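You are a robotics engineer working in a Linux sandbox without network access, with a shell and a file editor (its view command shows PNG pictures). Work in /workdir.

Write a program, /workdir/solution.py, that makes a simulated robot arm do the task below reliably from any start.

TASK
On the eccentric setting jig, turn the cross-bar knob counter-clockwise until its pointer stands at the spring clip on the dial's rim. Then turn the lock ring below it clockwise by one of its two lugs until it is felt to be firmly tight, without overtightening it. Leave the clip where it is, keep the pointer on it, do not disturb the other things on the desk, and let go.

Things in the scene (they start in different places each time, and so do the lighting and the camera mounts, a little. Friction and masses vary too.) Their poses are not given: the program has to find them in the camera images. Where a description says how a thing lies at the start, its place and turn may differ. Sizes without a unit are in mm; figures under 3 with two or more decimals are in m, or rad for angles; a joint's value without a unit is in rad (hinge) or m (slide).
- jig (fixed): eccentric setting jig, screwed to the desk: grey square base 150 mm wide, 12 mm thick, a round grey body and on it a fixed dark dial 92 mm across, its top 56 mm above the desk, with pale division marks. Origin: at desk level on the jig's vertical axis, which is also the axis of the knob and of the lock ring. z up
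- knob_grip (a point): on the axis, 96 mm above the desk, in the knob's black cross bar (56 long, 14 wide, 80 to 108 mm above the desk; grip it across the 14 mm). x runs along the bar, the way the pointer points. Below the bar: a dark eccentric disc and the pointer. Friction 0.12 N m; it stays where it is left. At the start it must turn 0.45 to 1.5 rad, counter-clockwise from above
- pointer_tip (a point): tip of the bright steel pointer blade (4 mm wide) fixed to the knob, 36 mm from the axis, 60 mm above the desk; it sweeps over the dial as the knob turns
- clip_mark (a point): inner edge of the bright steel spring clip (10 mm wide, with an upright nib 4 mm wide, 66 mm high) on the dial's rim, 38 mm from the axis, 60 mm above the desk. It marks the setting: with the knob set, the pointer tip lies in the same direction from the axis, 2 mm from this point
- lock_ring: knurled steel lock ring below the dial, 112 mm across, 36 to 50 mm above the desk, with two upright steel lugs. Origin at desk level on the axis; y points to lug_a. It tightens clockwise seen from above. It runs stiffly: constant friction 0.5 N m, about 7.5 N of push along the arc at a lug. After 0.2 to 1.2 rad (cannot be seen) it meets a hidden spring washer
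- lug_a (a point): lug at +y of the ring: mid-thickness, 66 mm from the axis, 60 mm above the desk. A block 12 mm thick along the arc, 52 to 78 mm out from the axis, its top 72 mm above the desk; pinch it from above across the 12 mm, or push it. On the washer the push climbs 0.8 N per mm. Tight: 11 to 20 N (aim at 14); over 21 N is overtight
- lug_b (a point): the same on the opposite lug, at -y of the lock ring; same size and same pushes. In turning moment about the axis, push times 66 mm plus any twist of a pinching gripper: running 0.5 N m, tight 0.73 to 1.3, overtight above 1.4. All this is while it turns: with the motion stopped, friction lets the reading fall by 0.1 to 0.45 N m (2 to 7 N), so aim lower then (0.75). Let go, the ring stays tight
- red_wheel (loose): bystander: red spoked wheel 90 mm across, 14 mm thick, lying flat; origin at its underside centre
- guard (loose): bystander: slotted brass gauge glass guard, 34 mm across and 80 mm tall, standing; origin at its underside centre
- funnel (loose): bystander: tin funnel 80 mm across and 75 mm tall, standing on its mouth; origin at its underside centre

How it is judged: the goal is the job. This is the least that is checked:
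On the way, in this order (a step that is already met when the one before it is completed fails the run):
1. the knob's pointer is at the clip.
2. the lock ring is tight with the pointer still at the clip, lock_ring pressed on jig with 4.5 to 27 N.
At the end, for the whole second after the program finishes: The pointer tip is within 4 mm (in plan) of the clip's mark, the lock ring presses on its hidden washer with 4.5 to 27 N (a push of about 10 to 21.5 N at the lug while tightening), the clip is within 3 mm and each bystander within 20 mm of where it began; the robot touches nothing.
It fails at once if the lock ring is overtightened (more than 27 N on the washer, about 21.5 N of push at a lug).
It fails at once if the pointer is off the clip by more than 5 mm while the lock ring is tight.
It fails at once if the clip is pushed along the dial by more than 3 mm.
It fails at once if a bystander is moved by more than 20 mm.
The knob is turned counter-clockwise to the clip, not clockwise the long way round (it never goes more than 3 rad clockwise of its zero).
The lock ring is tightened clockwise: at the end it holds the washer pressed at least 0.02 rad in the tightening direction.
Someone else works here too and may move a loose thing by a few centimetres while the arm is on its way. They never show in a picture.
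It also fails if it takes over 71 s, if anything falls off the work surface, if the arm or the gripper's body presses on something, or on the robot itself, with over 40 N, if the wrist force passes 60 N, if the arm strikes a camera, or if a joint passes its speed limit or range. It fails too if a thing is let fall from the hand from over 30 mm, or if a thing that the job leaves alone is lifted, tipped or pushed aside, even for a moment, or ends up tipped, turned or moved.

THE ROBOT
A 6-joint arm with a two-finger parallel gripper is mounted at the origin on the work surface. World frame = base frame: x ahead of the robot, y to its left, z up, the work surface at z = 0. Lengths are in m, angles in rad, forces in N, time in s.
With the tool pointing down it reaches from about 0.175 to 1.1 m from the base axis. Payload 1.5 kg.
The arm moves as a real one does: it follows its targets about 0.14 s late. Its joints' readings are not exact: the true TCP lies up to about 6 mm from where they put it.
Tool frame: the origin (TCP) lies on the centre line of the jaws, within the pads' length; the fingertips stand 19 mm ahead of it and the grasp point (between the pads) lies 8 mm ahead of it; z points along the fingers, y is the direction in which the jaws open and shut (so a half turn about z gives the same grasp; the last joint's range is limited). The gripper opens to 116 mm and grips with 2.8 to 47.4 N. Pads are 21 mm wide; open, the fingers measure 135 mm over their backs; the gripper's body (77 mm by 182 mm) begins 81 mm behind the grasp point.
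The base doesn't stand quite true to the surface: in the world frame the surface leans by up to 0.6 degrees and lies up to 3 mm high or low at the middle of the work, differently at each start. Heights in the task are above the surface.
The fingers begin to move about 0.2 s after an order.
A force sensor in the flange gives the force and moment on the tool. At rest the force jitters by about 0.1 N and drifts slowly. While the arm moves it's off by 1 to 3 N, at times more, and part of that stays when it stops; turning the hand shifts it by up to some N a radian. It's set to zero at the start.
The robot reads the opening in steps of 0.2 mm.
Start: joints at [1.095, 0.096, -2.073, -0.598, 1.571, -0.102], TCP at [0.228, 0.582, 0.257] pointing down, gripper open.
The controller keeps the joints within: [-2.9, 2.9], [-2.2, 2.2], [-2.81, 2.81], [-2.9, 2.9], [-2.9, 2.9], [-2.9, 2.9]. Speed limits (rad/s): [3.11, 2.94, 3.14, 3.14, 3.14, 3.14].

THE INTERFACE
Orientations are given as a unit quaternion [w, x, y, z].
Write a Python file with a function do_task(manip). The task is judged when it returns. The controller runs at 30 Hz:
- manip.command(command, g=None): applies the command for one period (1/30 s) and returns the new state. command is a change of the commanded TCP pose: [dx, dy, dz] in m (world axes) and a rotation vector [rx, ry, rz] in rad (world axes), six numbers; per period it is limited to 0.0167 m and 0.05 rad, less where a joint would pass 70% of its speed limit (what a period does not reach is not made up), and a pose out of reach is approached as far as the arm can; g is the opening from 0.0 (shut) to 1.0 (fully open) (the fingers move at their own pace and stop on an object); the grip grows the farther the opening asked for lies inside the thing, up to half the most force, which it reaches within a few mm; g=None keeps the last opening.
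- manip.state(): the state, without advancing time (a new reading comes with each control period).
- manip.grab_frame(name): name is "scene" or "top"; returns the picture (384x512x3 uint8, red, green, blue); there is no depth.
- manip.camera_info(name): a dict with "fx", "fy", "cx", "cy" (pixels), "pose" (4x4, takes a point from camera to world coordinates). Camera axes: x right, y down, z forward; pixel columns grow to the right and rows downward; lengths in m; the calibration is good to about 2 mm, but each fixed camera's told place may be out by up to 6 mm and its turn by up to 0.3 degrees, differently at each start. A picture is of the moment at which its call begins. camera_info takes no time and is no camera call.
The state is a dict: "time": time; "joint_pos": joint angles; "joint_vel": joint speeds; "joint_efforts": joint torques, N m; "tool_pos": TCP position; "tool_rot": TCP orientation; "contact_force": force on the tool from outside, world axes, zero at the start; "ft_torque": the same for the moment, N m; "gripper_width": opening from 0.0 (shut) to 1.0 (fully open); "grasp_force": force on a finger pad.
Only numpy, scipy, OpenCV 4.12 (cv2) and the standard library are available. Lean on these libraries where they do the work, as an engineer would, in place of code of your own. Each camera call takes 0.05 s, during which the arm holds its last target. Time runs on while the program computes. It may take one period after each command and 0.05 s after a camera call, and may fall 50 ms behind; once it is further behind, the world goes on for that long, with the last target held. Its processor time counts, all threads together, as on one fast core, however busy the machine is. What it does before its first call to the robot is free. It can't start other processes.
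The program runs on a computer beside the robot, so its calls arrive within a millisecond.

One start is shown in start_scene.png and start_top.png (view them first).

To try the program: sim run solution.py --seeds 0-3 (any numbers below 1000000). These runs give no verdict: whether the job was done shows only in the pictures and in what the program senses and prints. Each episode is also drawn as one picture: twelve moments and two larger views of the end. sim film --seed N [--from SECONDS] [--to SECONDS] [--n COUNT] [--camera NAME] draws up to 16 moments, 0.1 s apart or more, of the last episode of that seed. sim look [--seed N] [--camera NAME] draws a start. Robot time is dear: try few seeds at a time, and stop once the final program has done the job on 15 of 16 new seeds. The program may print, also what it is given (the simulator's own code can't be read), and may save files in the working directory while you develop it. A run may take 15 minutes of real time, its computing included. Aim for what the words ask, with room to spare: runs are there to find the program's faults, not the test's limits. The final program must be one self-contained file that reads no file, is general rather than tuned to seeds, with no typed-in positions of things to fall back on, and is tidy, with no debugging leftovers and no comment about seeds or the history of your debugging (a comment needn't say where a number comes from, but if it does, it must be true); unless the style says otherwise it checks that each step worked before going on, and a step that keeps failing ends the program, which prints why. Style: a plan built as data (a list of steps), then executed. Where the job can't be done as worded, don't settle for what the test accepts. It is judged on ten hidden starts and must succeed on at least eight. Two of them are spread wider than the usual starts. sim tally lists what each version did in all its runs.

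View /workdir/start_scene.png

View /workdir/start_top.png

```bash
cd /workdir; ls -la; sim --help; sim run --help; sim look --help; sim film --help; nproc; python3 -c "import cv2,scipy,numpy;print(cv2.__version__,scipy.__version__,numpy.__version__)"; pip list 2>/dev/null
```

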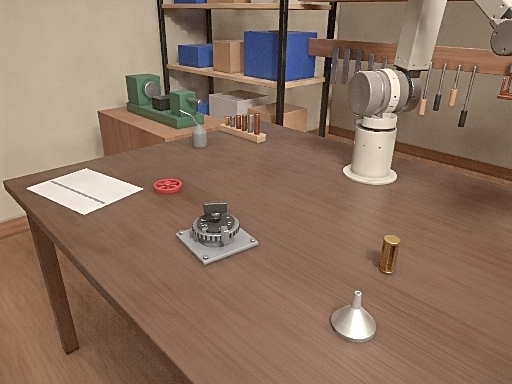

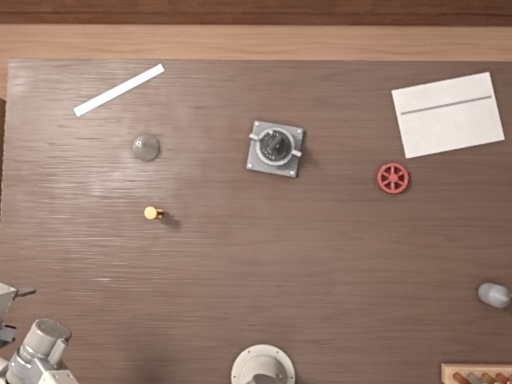

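```text
total 520
drwxr-xr-x  3 agent agent   4096 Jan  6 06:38 .
drwxr-xr-x 23 root  root    4096 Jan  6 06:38 ..
drwxr-xr-x  2 agent agent   4096 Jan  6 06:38 pics
-rw-r--r--  1 agent agent 290362 Jan  1  1970 start_scene.png
-rw-r--r--  1 agent agent 226542 Jan  1  1970 start_top.png
usage: sim [-h] {run,look,film,tally} ...

positional arguments:
  {run,look,film,tally}

options:
  -h, --help            show this help message and exit
usage: sim run [-h] [--seeds SEEDS] [--film] program

positional arguments:
  program

options:
  -h, --help     show this help message and exit
  --seeds SEEDS
  --film
usage: sim look [-h] [--seed SEED] [--camera CAMERA]

options:
  -h, --help       show this help message and exit
  --seed SEED
  --camera CAMERA
usage: sim film [-h] [--seed SEED] [--from START] [--to STOP] [--n N]
                [--camera CAMERA]

options:
  -h, --help       show this help message and exit
  --seed SEED
  --from START
  --to STOP
  --n N
  --camera CAMERA
4
4.12.0 1.16.1 2.3.5
```

```bash
cd /workdir; mkdir -p dev data; cat > dev/grab.py <<'E'
import numpy as np, cv2, pickle, time, os
def do_task(m):
    d={}
    for n in ("scene","top"):
        d[n]=[m.grab_frame(n) for _ in range(4)]
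        d[n+"_info"]=m.camera_info(n)
    d['state']=m.state()
    k=len(os.listdir('/workdir/data'))
    pickle.dump(d,open('/workdir/data/g_%d.pkl'%k,'wb'))
    print(k,d['scene_info'],d['top_info'],d['state'])
E
sim run dev/grab.py --seeds 0-1; ls data pics; sim look --seed 2; sim look --seed 2 --camera top; sim tally
python3 -c "
import cv2,numpy as np
a=cv2.imread('start_scene.png')[185:275,170:270];b=cv2.imread('start_top.png')[105:195,230:320]
cv2.imwrite('z.png',np.hstack([cv2.resize(x,None,fx=8,fy=8,interpolation=cv2.INTER_CUBIC) for x in (a,b)]))"
```

View /workdir/z.png

```text
seed 0: ran (1.7 s)
  peaks (forces smoothed over 0.04 s; joint_speed as a share of its limit): {'wrist_N': 0.02, 'joint_speed': 0.0}
  printed:
    0 {'fx': 382.3898123698902, 'fy': 382.3898123698902, 'cx': 257.55851670714964, 'cy': 189.49619654833248, 'pose': array([[-0.67910434,  0.32205023, -0.65962182,  1.16652477],
           [ 0.73392649,  0.31382458, -0.60238363,  0.59683335],
           [ 0.01300775, -0.89319527, -0.44948083,  0.52111232],
           [ 0.        ,  0.        ,  0.        ,  1.        ]])} {'fx': 410.98819148412355, 'fy': 410.98819148412355, 'cx': 264.2153269703281, 'cy': 194.26832516421456, 'pose': array([[-0.00735388, -0.99745939,  0.07085686,  0.44917543],
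           [-0.99996715,  0.007577  ,  0.00288056, -0.01560557],
           [-0.00341013, -0.07083335, -0.99748233,  1.22403438],
           [ 0.        ,  0.        ,  0.        ,  1.        ]])} {'time': 0.4, 'joint_pos': array([ 1.09550904,  0.096024  , -2.07383299, -0.59747947,  1.57079823,
           -0.10250685]), 'joint_vel': array([-0.00031551,  0.00076292,  0.00078491, -0.00074   , -0.00070718,
            0.00165522]), 'joint_efforts': array([-1.75107696e-02, -2.08061188e+01,  2.23922447e+01, -2.35416965e+00,
           -7.69285186e-03, -6.94626094e-03]), 'tool_pos': array([0.22745575, 0.58166263, 0.25667763]), 'tool_rot': array([ 3.75767056e-04,  8.25895106e-01,  5.63823243e-01, -6.95589677e-04]), 'contact_force': array([0.09425152, 0.15184165, 0.08134023]), 'ft_torque': array([-0.00417354,  0.00564816, -0.00243334]), 'grasp_force': 0.0, 'gripper_width': 0.9992932253059819}
seed 1: ran (1.7 s)
  peaks (forces smoothed over 0.04 s; joint_speed as a share of its limit): {'wrist_N': 0.03, 'joint_speed': 0.0}
  printed:
    1 {'fx': 382.3898123698902, 'fy': 382.3898123698902, 'cx': 257.55851670714964, 'cy': 189.49619654833248, 'pose': array([[-0.65834619,  0.3097396 , -0.68603329,  1.17314376],
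           [ 0.75261116,  0.28602815, -0.59309724,  0.5785698 ],
           [ 0.01251913, -0.90677962, -0.42141902,  0.47101834],
           [ 0.        ,  0.        ,  0.        ,  1.        ]])} {'fx': 410.98819148412355, 'fy': 410.98819148412355, 'cx': 264.2153269703281, 'cy': 194.26832516421456, 'pose': array([[-2.01555995e-02, -9.97155192e-01,  7.26310819e-02,
             4.41752716e-01],
           [-9.99795551e-01,  2.02196521e-02,  1.46664266e-04,
             2.46146391e-03],
           [-1.61482225e-03, -7.26132764e-02, -9.97358864e-01,
             1.24305047e+00],
           [ 0.00000000e+00,  0.00000000e+00,  0.00000000e+00,
             1.00000000e+00]])} {'time': 0.4, 'joint_pos': array([ 1.09550455,  0.09600964, -2.07383071, -0.59746818,  1.57079818,
           -0.10249704]), 'joint_vel': array([ 0.00089351,  0.00116464,  0.00071729, -0.0003261 ,  0.00104456,
           -0.00022161]), 'joint_efforts': array([-1.85716961e-01, -3.17880303e+01,  2.25094861e+01, -2.36737443e+00,
           -4.27573454e-03, -1.38106493e-03]), 'tool_pos': array([0.22745795, 0.58166077, 0.25668596]), 'tool_rot': array([ 3.74514318e-04,  8.25899143e-01,  5.63817333e-01, -6.93226202e-04]), 'contact_force': array([ 0.22891868,  0.0198501 , -0.07043608]), 'ft_torque': array([ 0.00306257, -0.00270425,  0.00143429]), 'grasp_force': 0.0, 'gripper_width': 0.9992932253059819}
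2 run
data:
g_0.pkl
g_1.pkl

pics:
picture: /workdir/pics/look_1.png
picture: /workdir/pics/look_2.png
version 1, dev/grab.py: 2 runs, on seeds 0-1; peak wrist force 0 N, highest fall 0 mm, largest shift of a thing to be left alone 0 mm
The program as it stands hasn't run.
```

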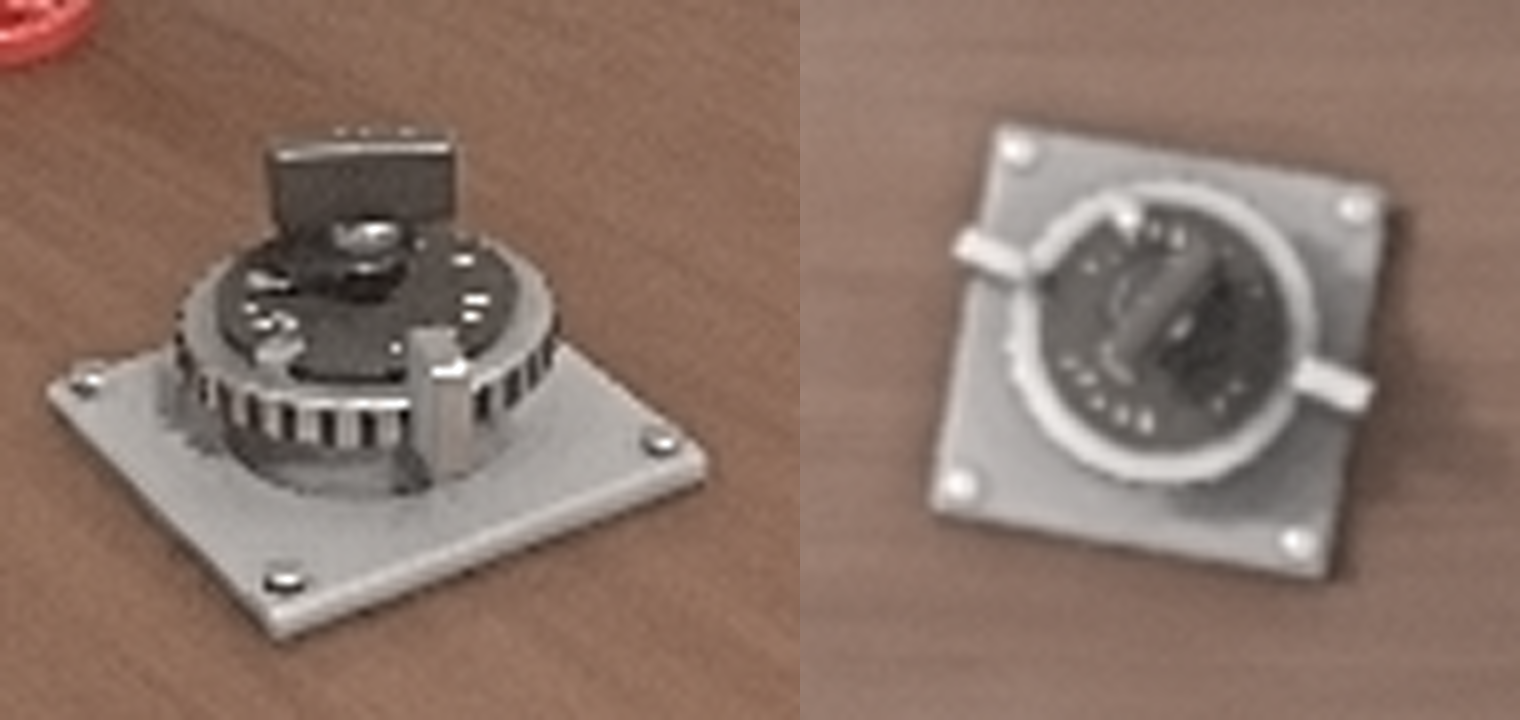

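```bash
cd /workdir; sed -i 's/range(4)/range(8)/; s/print(k,.*/print(k)/' dev/grab.py; sim run dev/grab.py --seeds 2-15 | grep -c ran; ls data
cat > dev/v.py <<'E'
import pickle,cv2,numpy as np
ims=[];ims2=[]
for k in range(16):
    d=pickle.load(open(f'data/g_{k}.pkl','rb'))
    a=np.array(d['top']).astype(float);b=np.array(d['scene']).astype(float)
    print(k,a.std(0).mean(),b.std(0).mean(),d['top_info']['pose'][:3,3],d['scene_info']['pose'][:3,3])
    ims.append(a.mean(0));ims2.append(b.mean(0))
for n,I in(('t',ims),('s',ims2)):
    cv2.imwrite(f'all_{n}.png',np.vstack([np.hstack(I[i*4:i*4+4]) for i in range(4)])[...,::-1])
E
python3 dev/v.py; python3 -c "
import cv2;print(cv2.imread('pics/look_1.png').shape)"
```

View /workdir/all_t.png

View /workdir/all_s.png

```text
14
g_0.pkl
g_1.pkl
g_10.pkl
g_11.pkl
g_12.pkl
g_13.pkl
g_14.pkl
g_15.pkl
g_2.pkl
g_3.pkl
g_4.pkl
g_5.pkl
g_6.pkl
g_7.pkl
g_8.pkl
g_9.pkl
0 1.1669348181644412 1.8936505504180328 [ 0.44917543 -0.01560557  1.22403438] [1.16652477 0.59683335 0.52111232]
1 1.0754012614285604 1.775521941810998 [0.44175272 0.00246146 1.24305047] [1.17314376 0.5785698  0.47101834]
2 1.2696412725810242 2.076570680033016 [0.44069291 0.01008055 1.24714467] [1.1848527  0.60238982 0.50574839]
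3 1.250287550211144 2.176872401629915 [0.4416393  0.00302716 1.23275265] [1.17285548 0.58319833 0.50513329]
4 1.169532101733905 2.1354586561485647 [ 0.43984771 -0.00912102  1.24937209] [1.185483   0.61640928 0.49991404]
5 1.2230686020376327 2.0714655130836337 [ 0.44353916 -0.00165278  1.24561471] [1.17995412 0.58898831 0.50816275]
6 1.290761309863042 2.137000897066356 [ 0.47739744 -0.01452711  1.23867343] [1.17171473 0.59304256 0.50658613]
7 1.2964028648396793 2.147920299056784 [ 0.42250626 -0.01761072  1.227343  ] [1.15842128 0.57863481 0.48528586]
8 1.3106627449521426 2.546724014936358 [0.4677207 0.0112743 1.238284 ] [1.20138188 0.59933545 0.47274377]
9 1.2493242823766468 3.5896632817531833 [0.45020876 0.00553829 1.24691133] [1.17722649 0.60848121 0.48061525]
10 1.2069758441105831 2.0274906827567856 [ 0.43355783 -0.00225786  1.25001001] [1.15922879 0.61777792 0.49801217]
11 1.2729498427202968 2.033949655496465 [ 0.47678974 -0.01269216  1.25458216] [1.17298252 0.60273568 0.49874399]
12 1.214851243606224 2.1001898776237087 [0.44292363 0.01431884 1.23639258] [1.16956976 0.6079636  0.51354976]
13 1.2314087749599731 2.181060674187295 [ 0.47300776 -0.00449157  1.2495808 ] [1.19352456 0.59946671 0.50253036]
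14 1.2845835113084998 2.337444211955245 [ 0.43664709 -0.00381993  1.24513982] [1.16751482 0.57129381 0.48982045]
15 1.2609441874641505 1.9199100076681228 [0.4568912  0.00598835 1.23959997] [1.18291892 0.59132574 0.4952195 ]
(384, 512, 3)
[ WARN:0@3.700] global loadsave.cpp:1063 imwrite_ Unsupported depth image for selected encoder is fallbacked to CV_8U.
```

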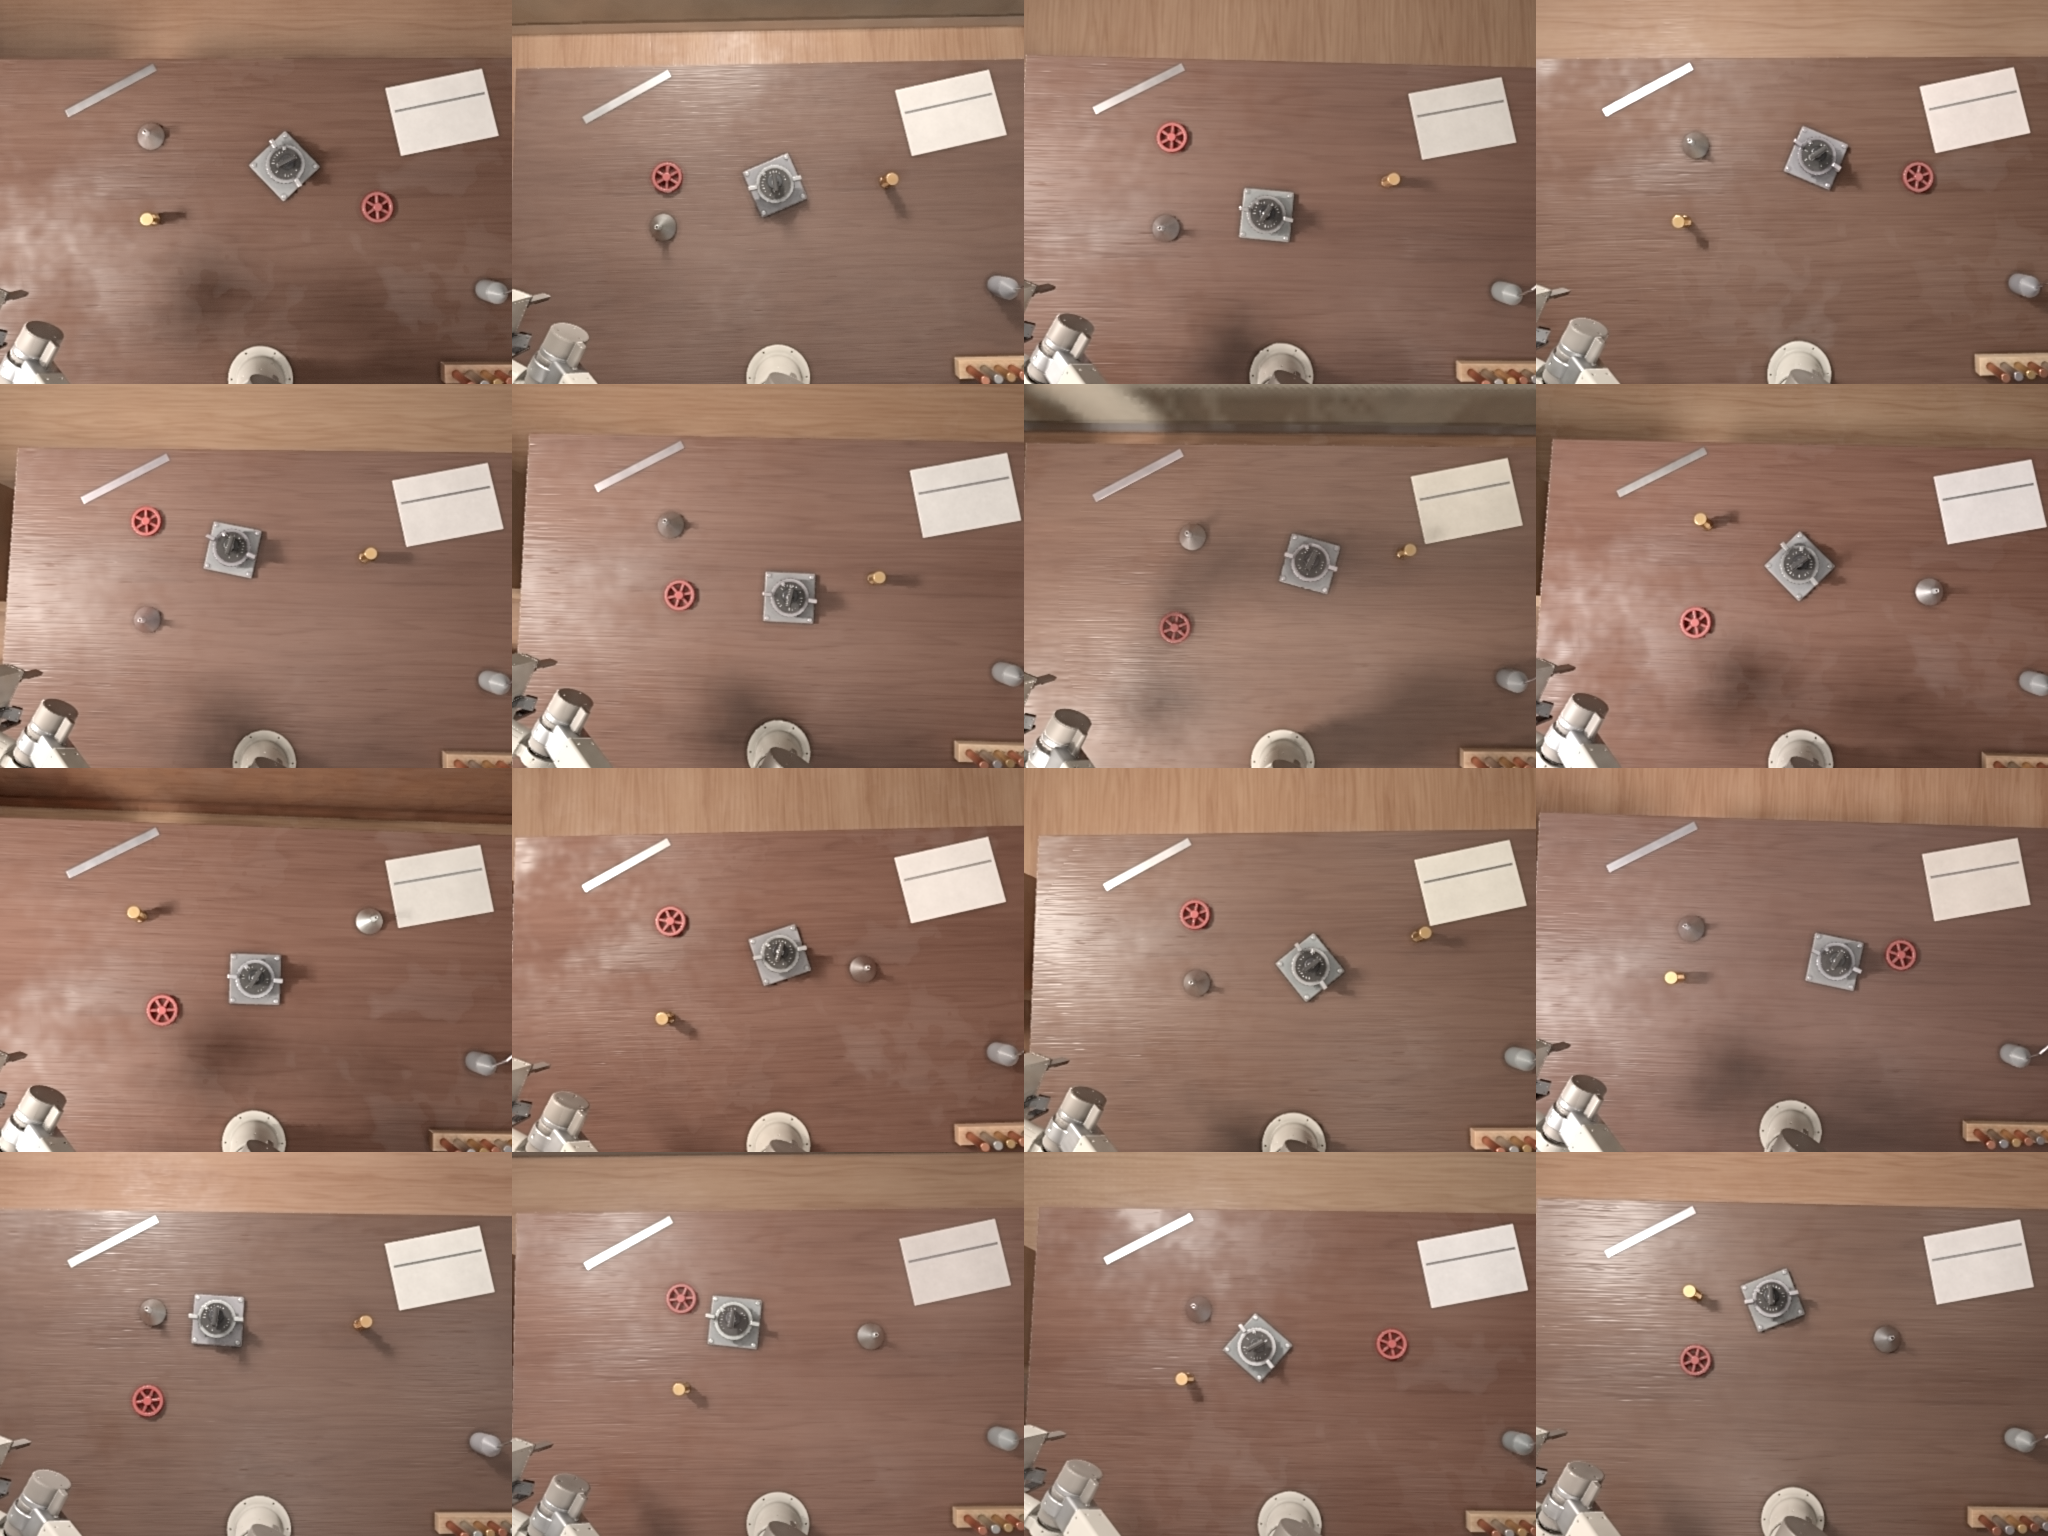

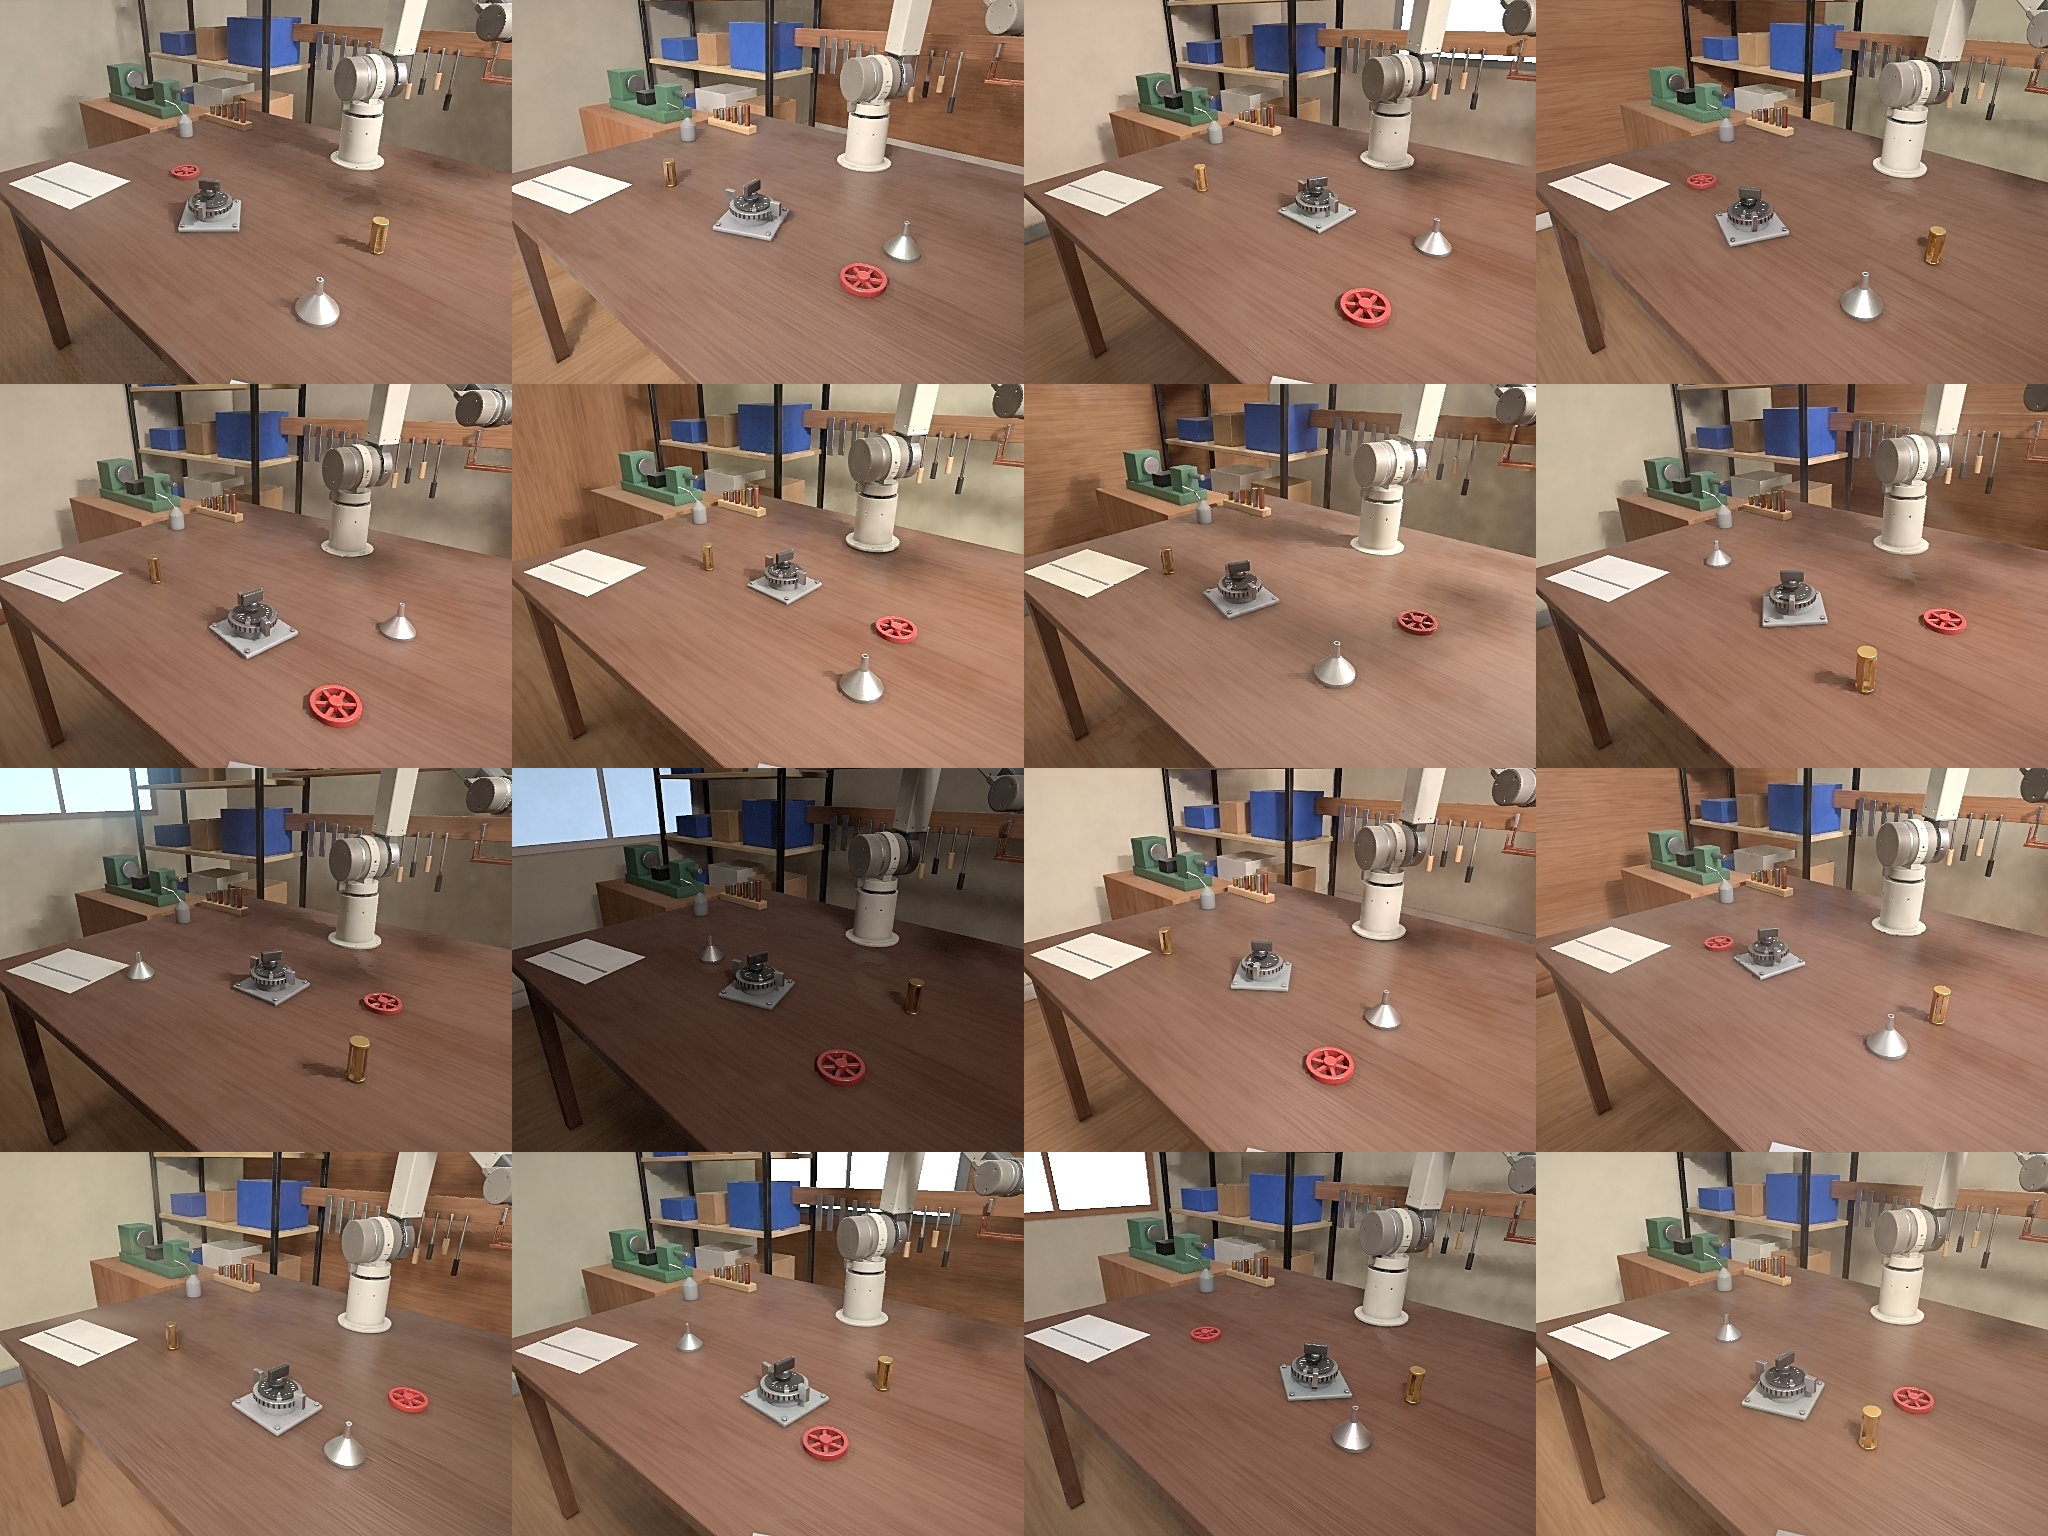

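```bash
cd /workdir; cat > dev/c.py <<'E'
import pickle,cv2,numpy as np
def load(k):
    d=pickle.load(open(f'/workdir/data/g_{k}.pkl','rb'))
    return {n:(np.array(d[n]).astype(np.float32).mean(0),d[n+'_info']) for n in('top','scene')}
def proj(info,P):
    T=info['pose'];q=(P-T[:3,3])@T[:3,:3]
    return np.stack([info['fx']*q[...,0]/q[...,2]+info['cx'],info['fy']*q[...,1]/q[...,2]+info['cy']],-1)
def rect(v,c,z,half,res,interp=cv2.INTER_CUBIC):
    # image: up = +x, left = +y
    s=np.arange(-half,half+res/2,res)
    X,Y=np.meshgrid(c[0]-s,c[1]-s,indexing='ij')
    uv=proj(v[1],np.stack([X,Y,np.full_like(X,z)],-1)).astype(np.float32)
    return cv2.remap(v[0],uv[...,0],uv[...,1],interp,borderMode=cv2.BORDER_REPLICATE)
def coarse(v):
    res=.003;half=.45;c=(.55,0)
    im=rect(v,c,.05,half,res); g=im.mean(2)
    s=np.arange(-21,22)*res;r=np.hypot(*np.meshgrid(s,s))
    t=np.where(r<.045,0,np.where(r<.056,1,.7)).astype(np.float32)
    m=cv2.matchTemplate(g,t,cv2.TM_CCOEFF_NORMED)
    _,mx,_,l=cv2.minMaxLoc(m)
    return np.array([c[0]+half-(l[1]+21)*res,c[1]+half-(l[0]+21)*res]),mx
if __name__=='__main__':
    A=[];B=[]
    for k in range(16):
        V=load(k);c,mx=coarse(V['top']);print(k,c,mx)
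        A.append(rect(V['top'],c,.058,.085,.00035))
        u=proj(V['scene'][1],np.r_[c,.06]).astype(int)
        B.append(cv2.resize(V['scene'][0][u[1]-30:u[1]+34,u[0]-36:u[0]+36],None,fx=7,fy=7,interpolation=cv2.INTER_CUBIC))
    for n,I in(('t',A),('s',B)):
        cv2.imwrite(f'all_{n}.png',np.clip(np.vstack([np.hstack(I[i*4:i*4+4]) for i in range(4)])[...,::-1],0,255).astype(np.uint8))
E
python3 dev/c.py
```

View /workdir/all_t.png

View /workdir/all_s.png

```text
0 [ 0.622 -0.072] 0.6422922015190125
1 [0.562 0.006] 0.6702500581741333
2 [0.475 0.051] 0.6775096654891968
3 [ 0.634 -0.06 ] 0.6234525442123413
4 [0.625 0.105] 0.6730458736419678
5 [ 0.457 -0.027] 0.6789004802703857
6 [ 0.583 -0.078] 0.7983766794204712
7 [0.568 0.018] 0.5995786786079407
8 [0.481 0.006] 0.7530288696289062
9 [ 0.565 -0.015] 0.6576449275016785
10 [ 0.517 -0.054] 0.6927993297576904
11 [ 0.514 -0.12 ] 0.7058372497558594
12 [0.613 0.132] 0.7114518284797668
13 [0.607 0.126] 0.7410963773727417
14 [0.517 0.108] 0.6912474036216736
15 [0.646 0.078] 0.6646428108215332
```

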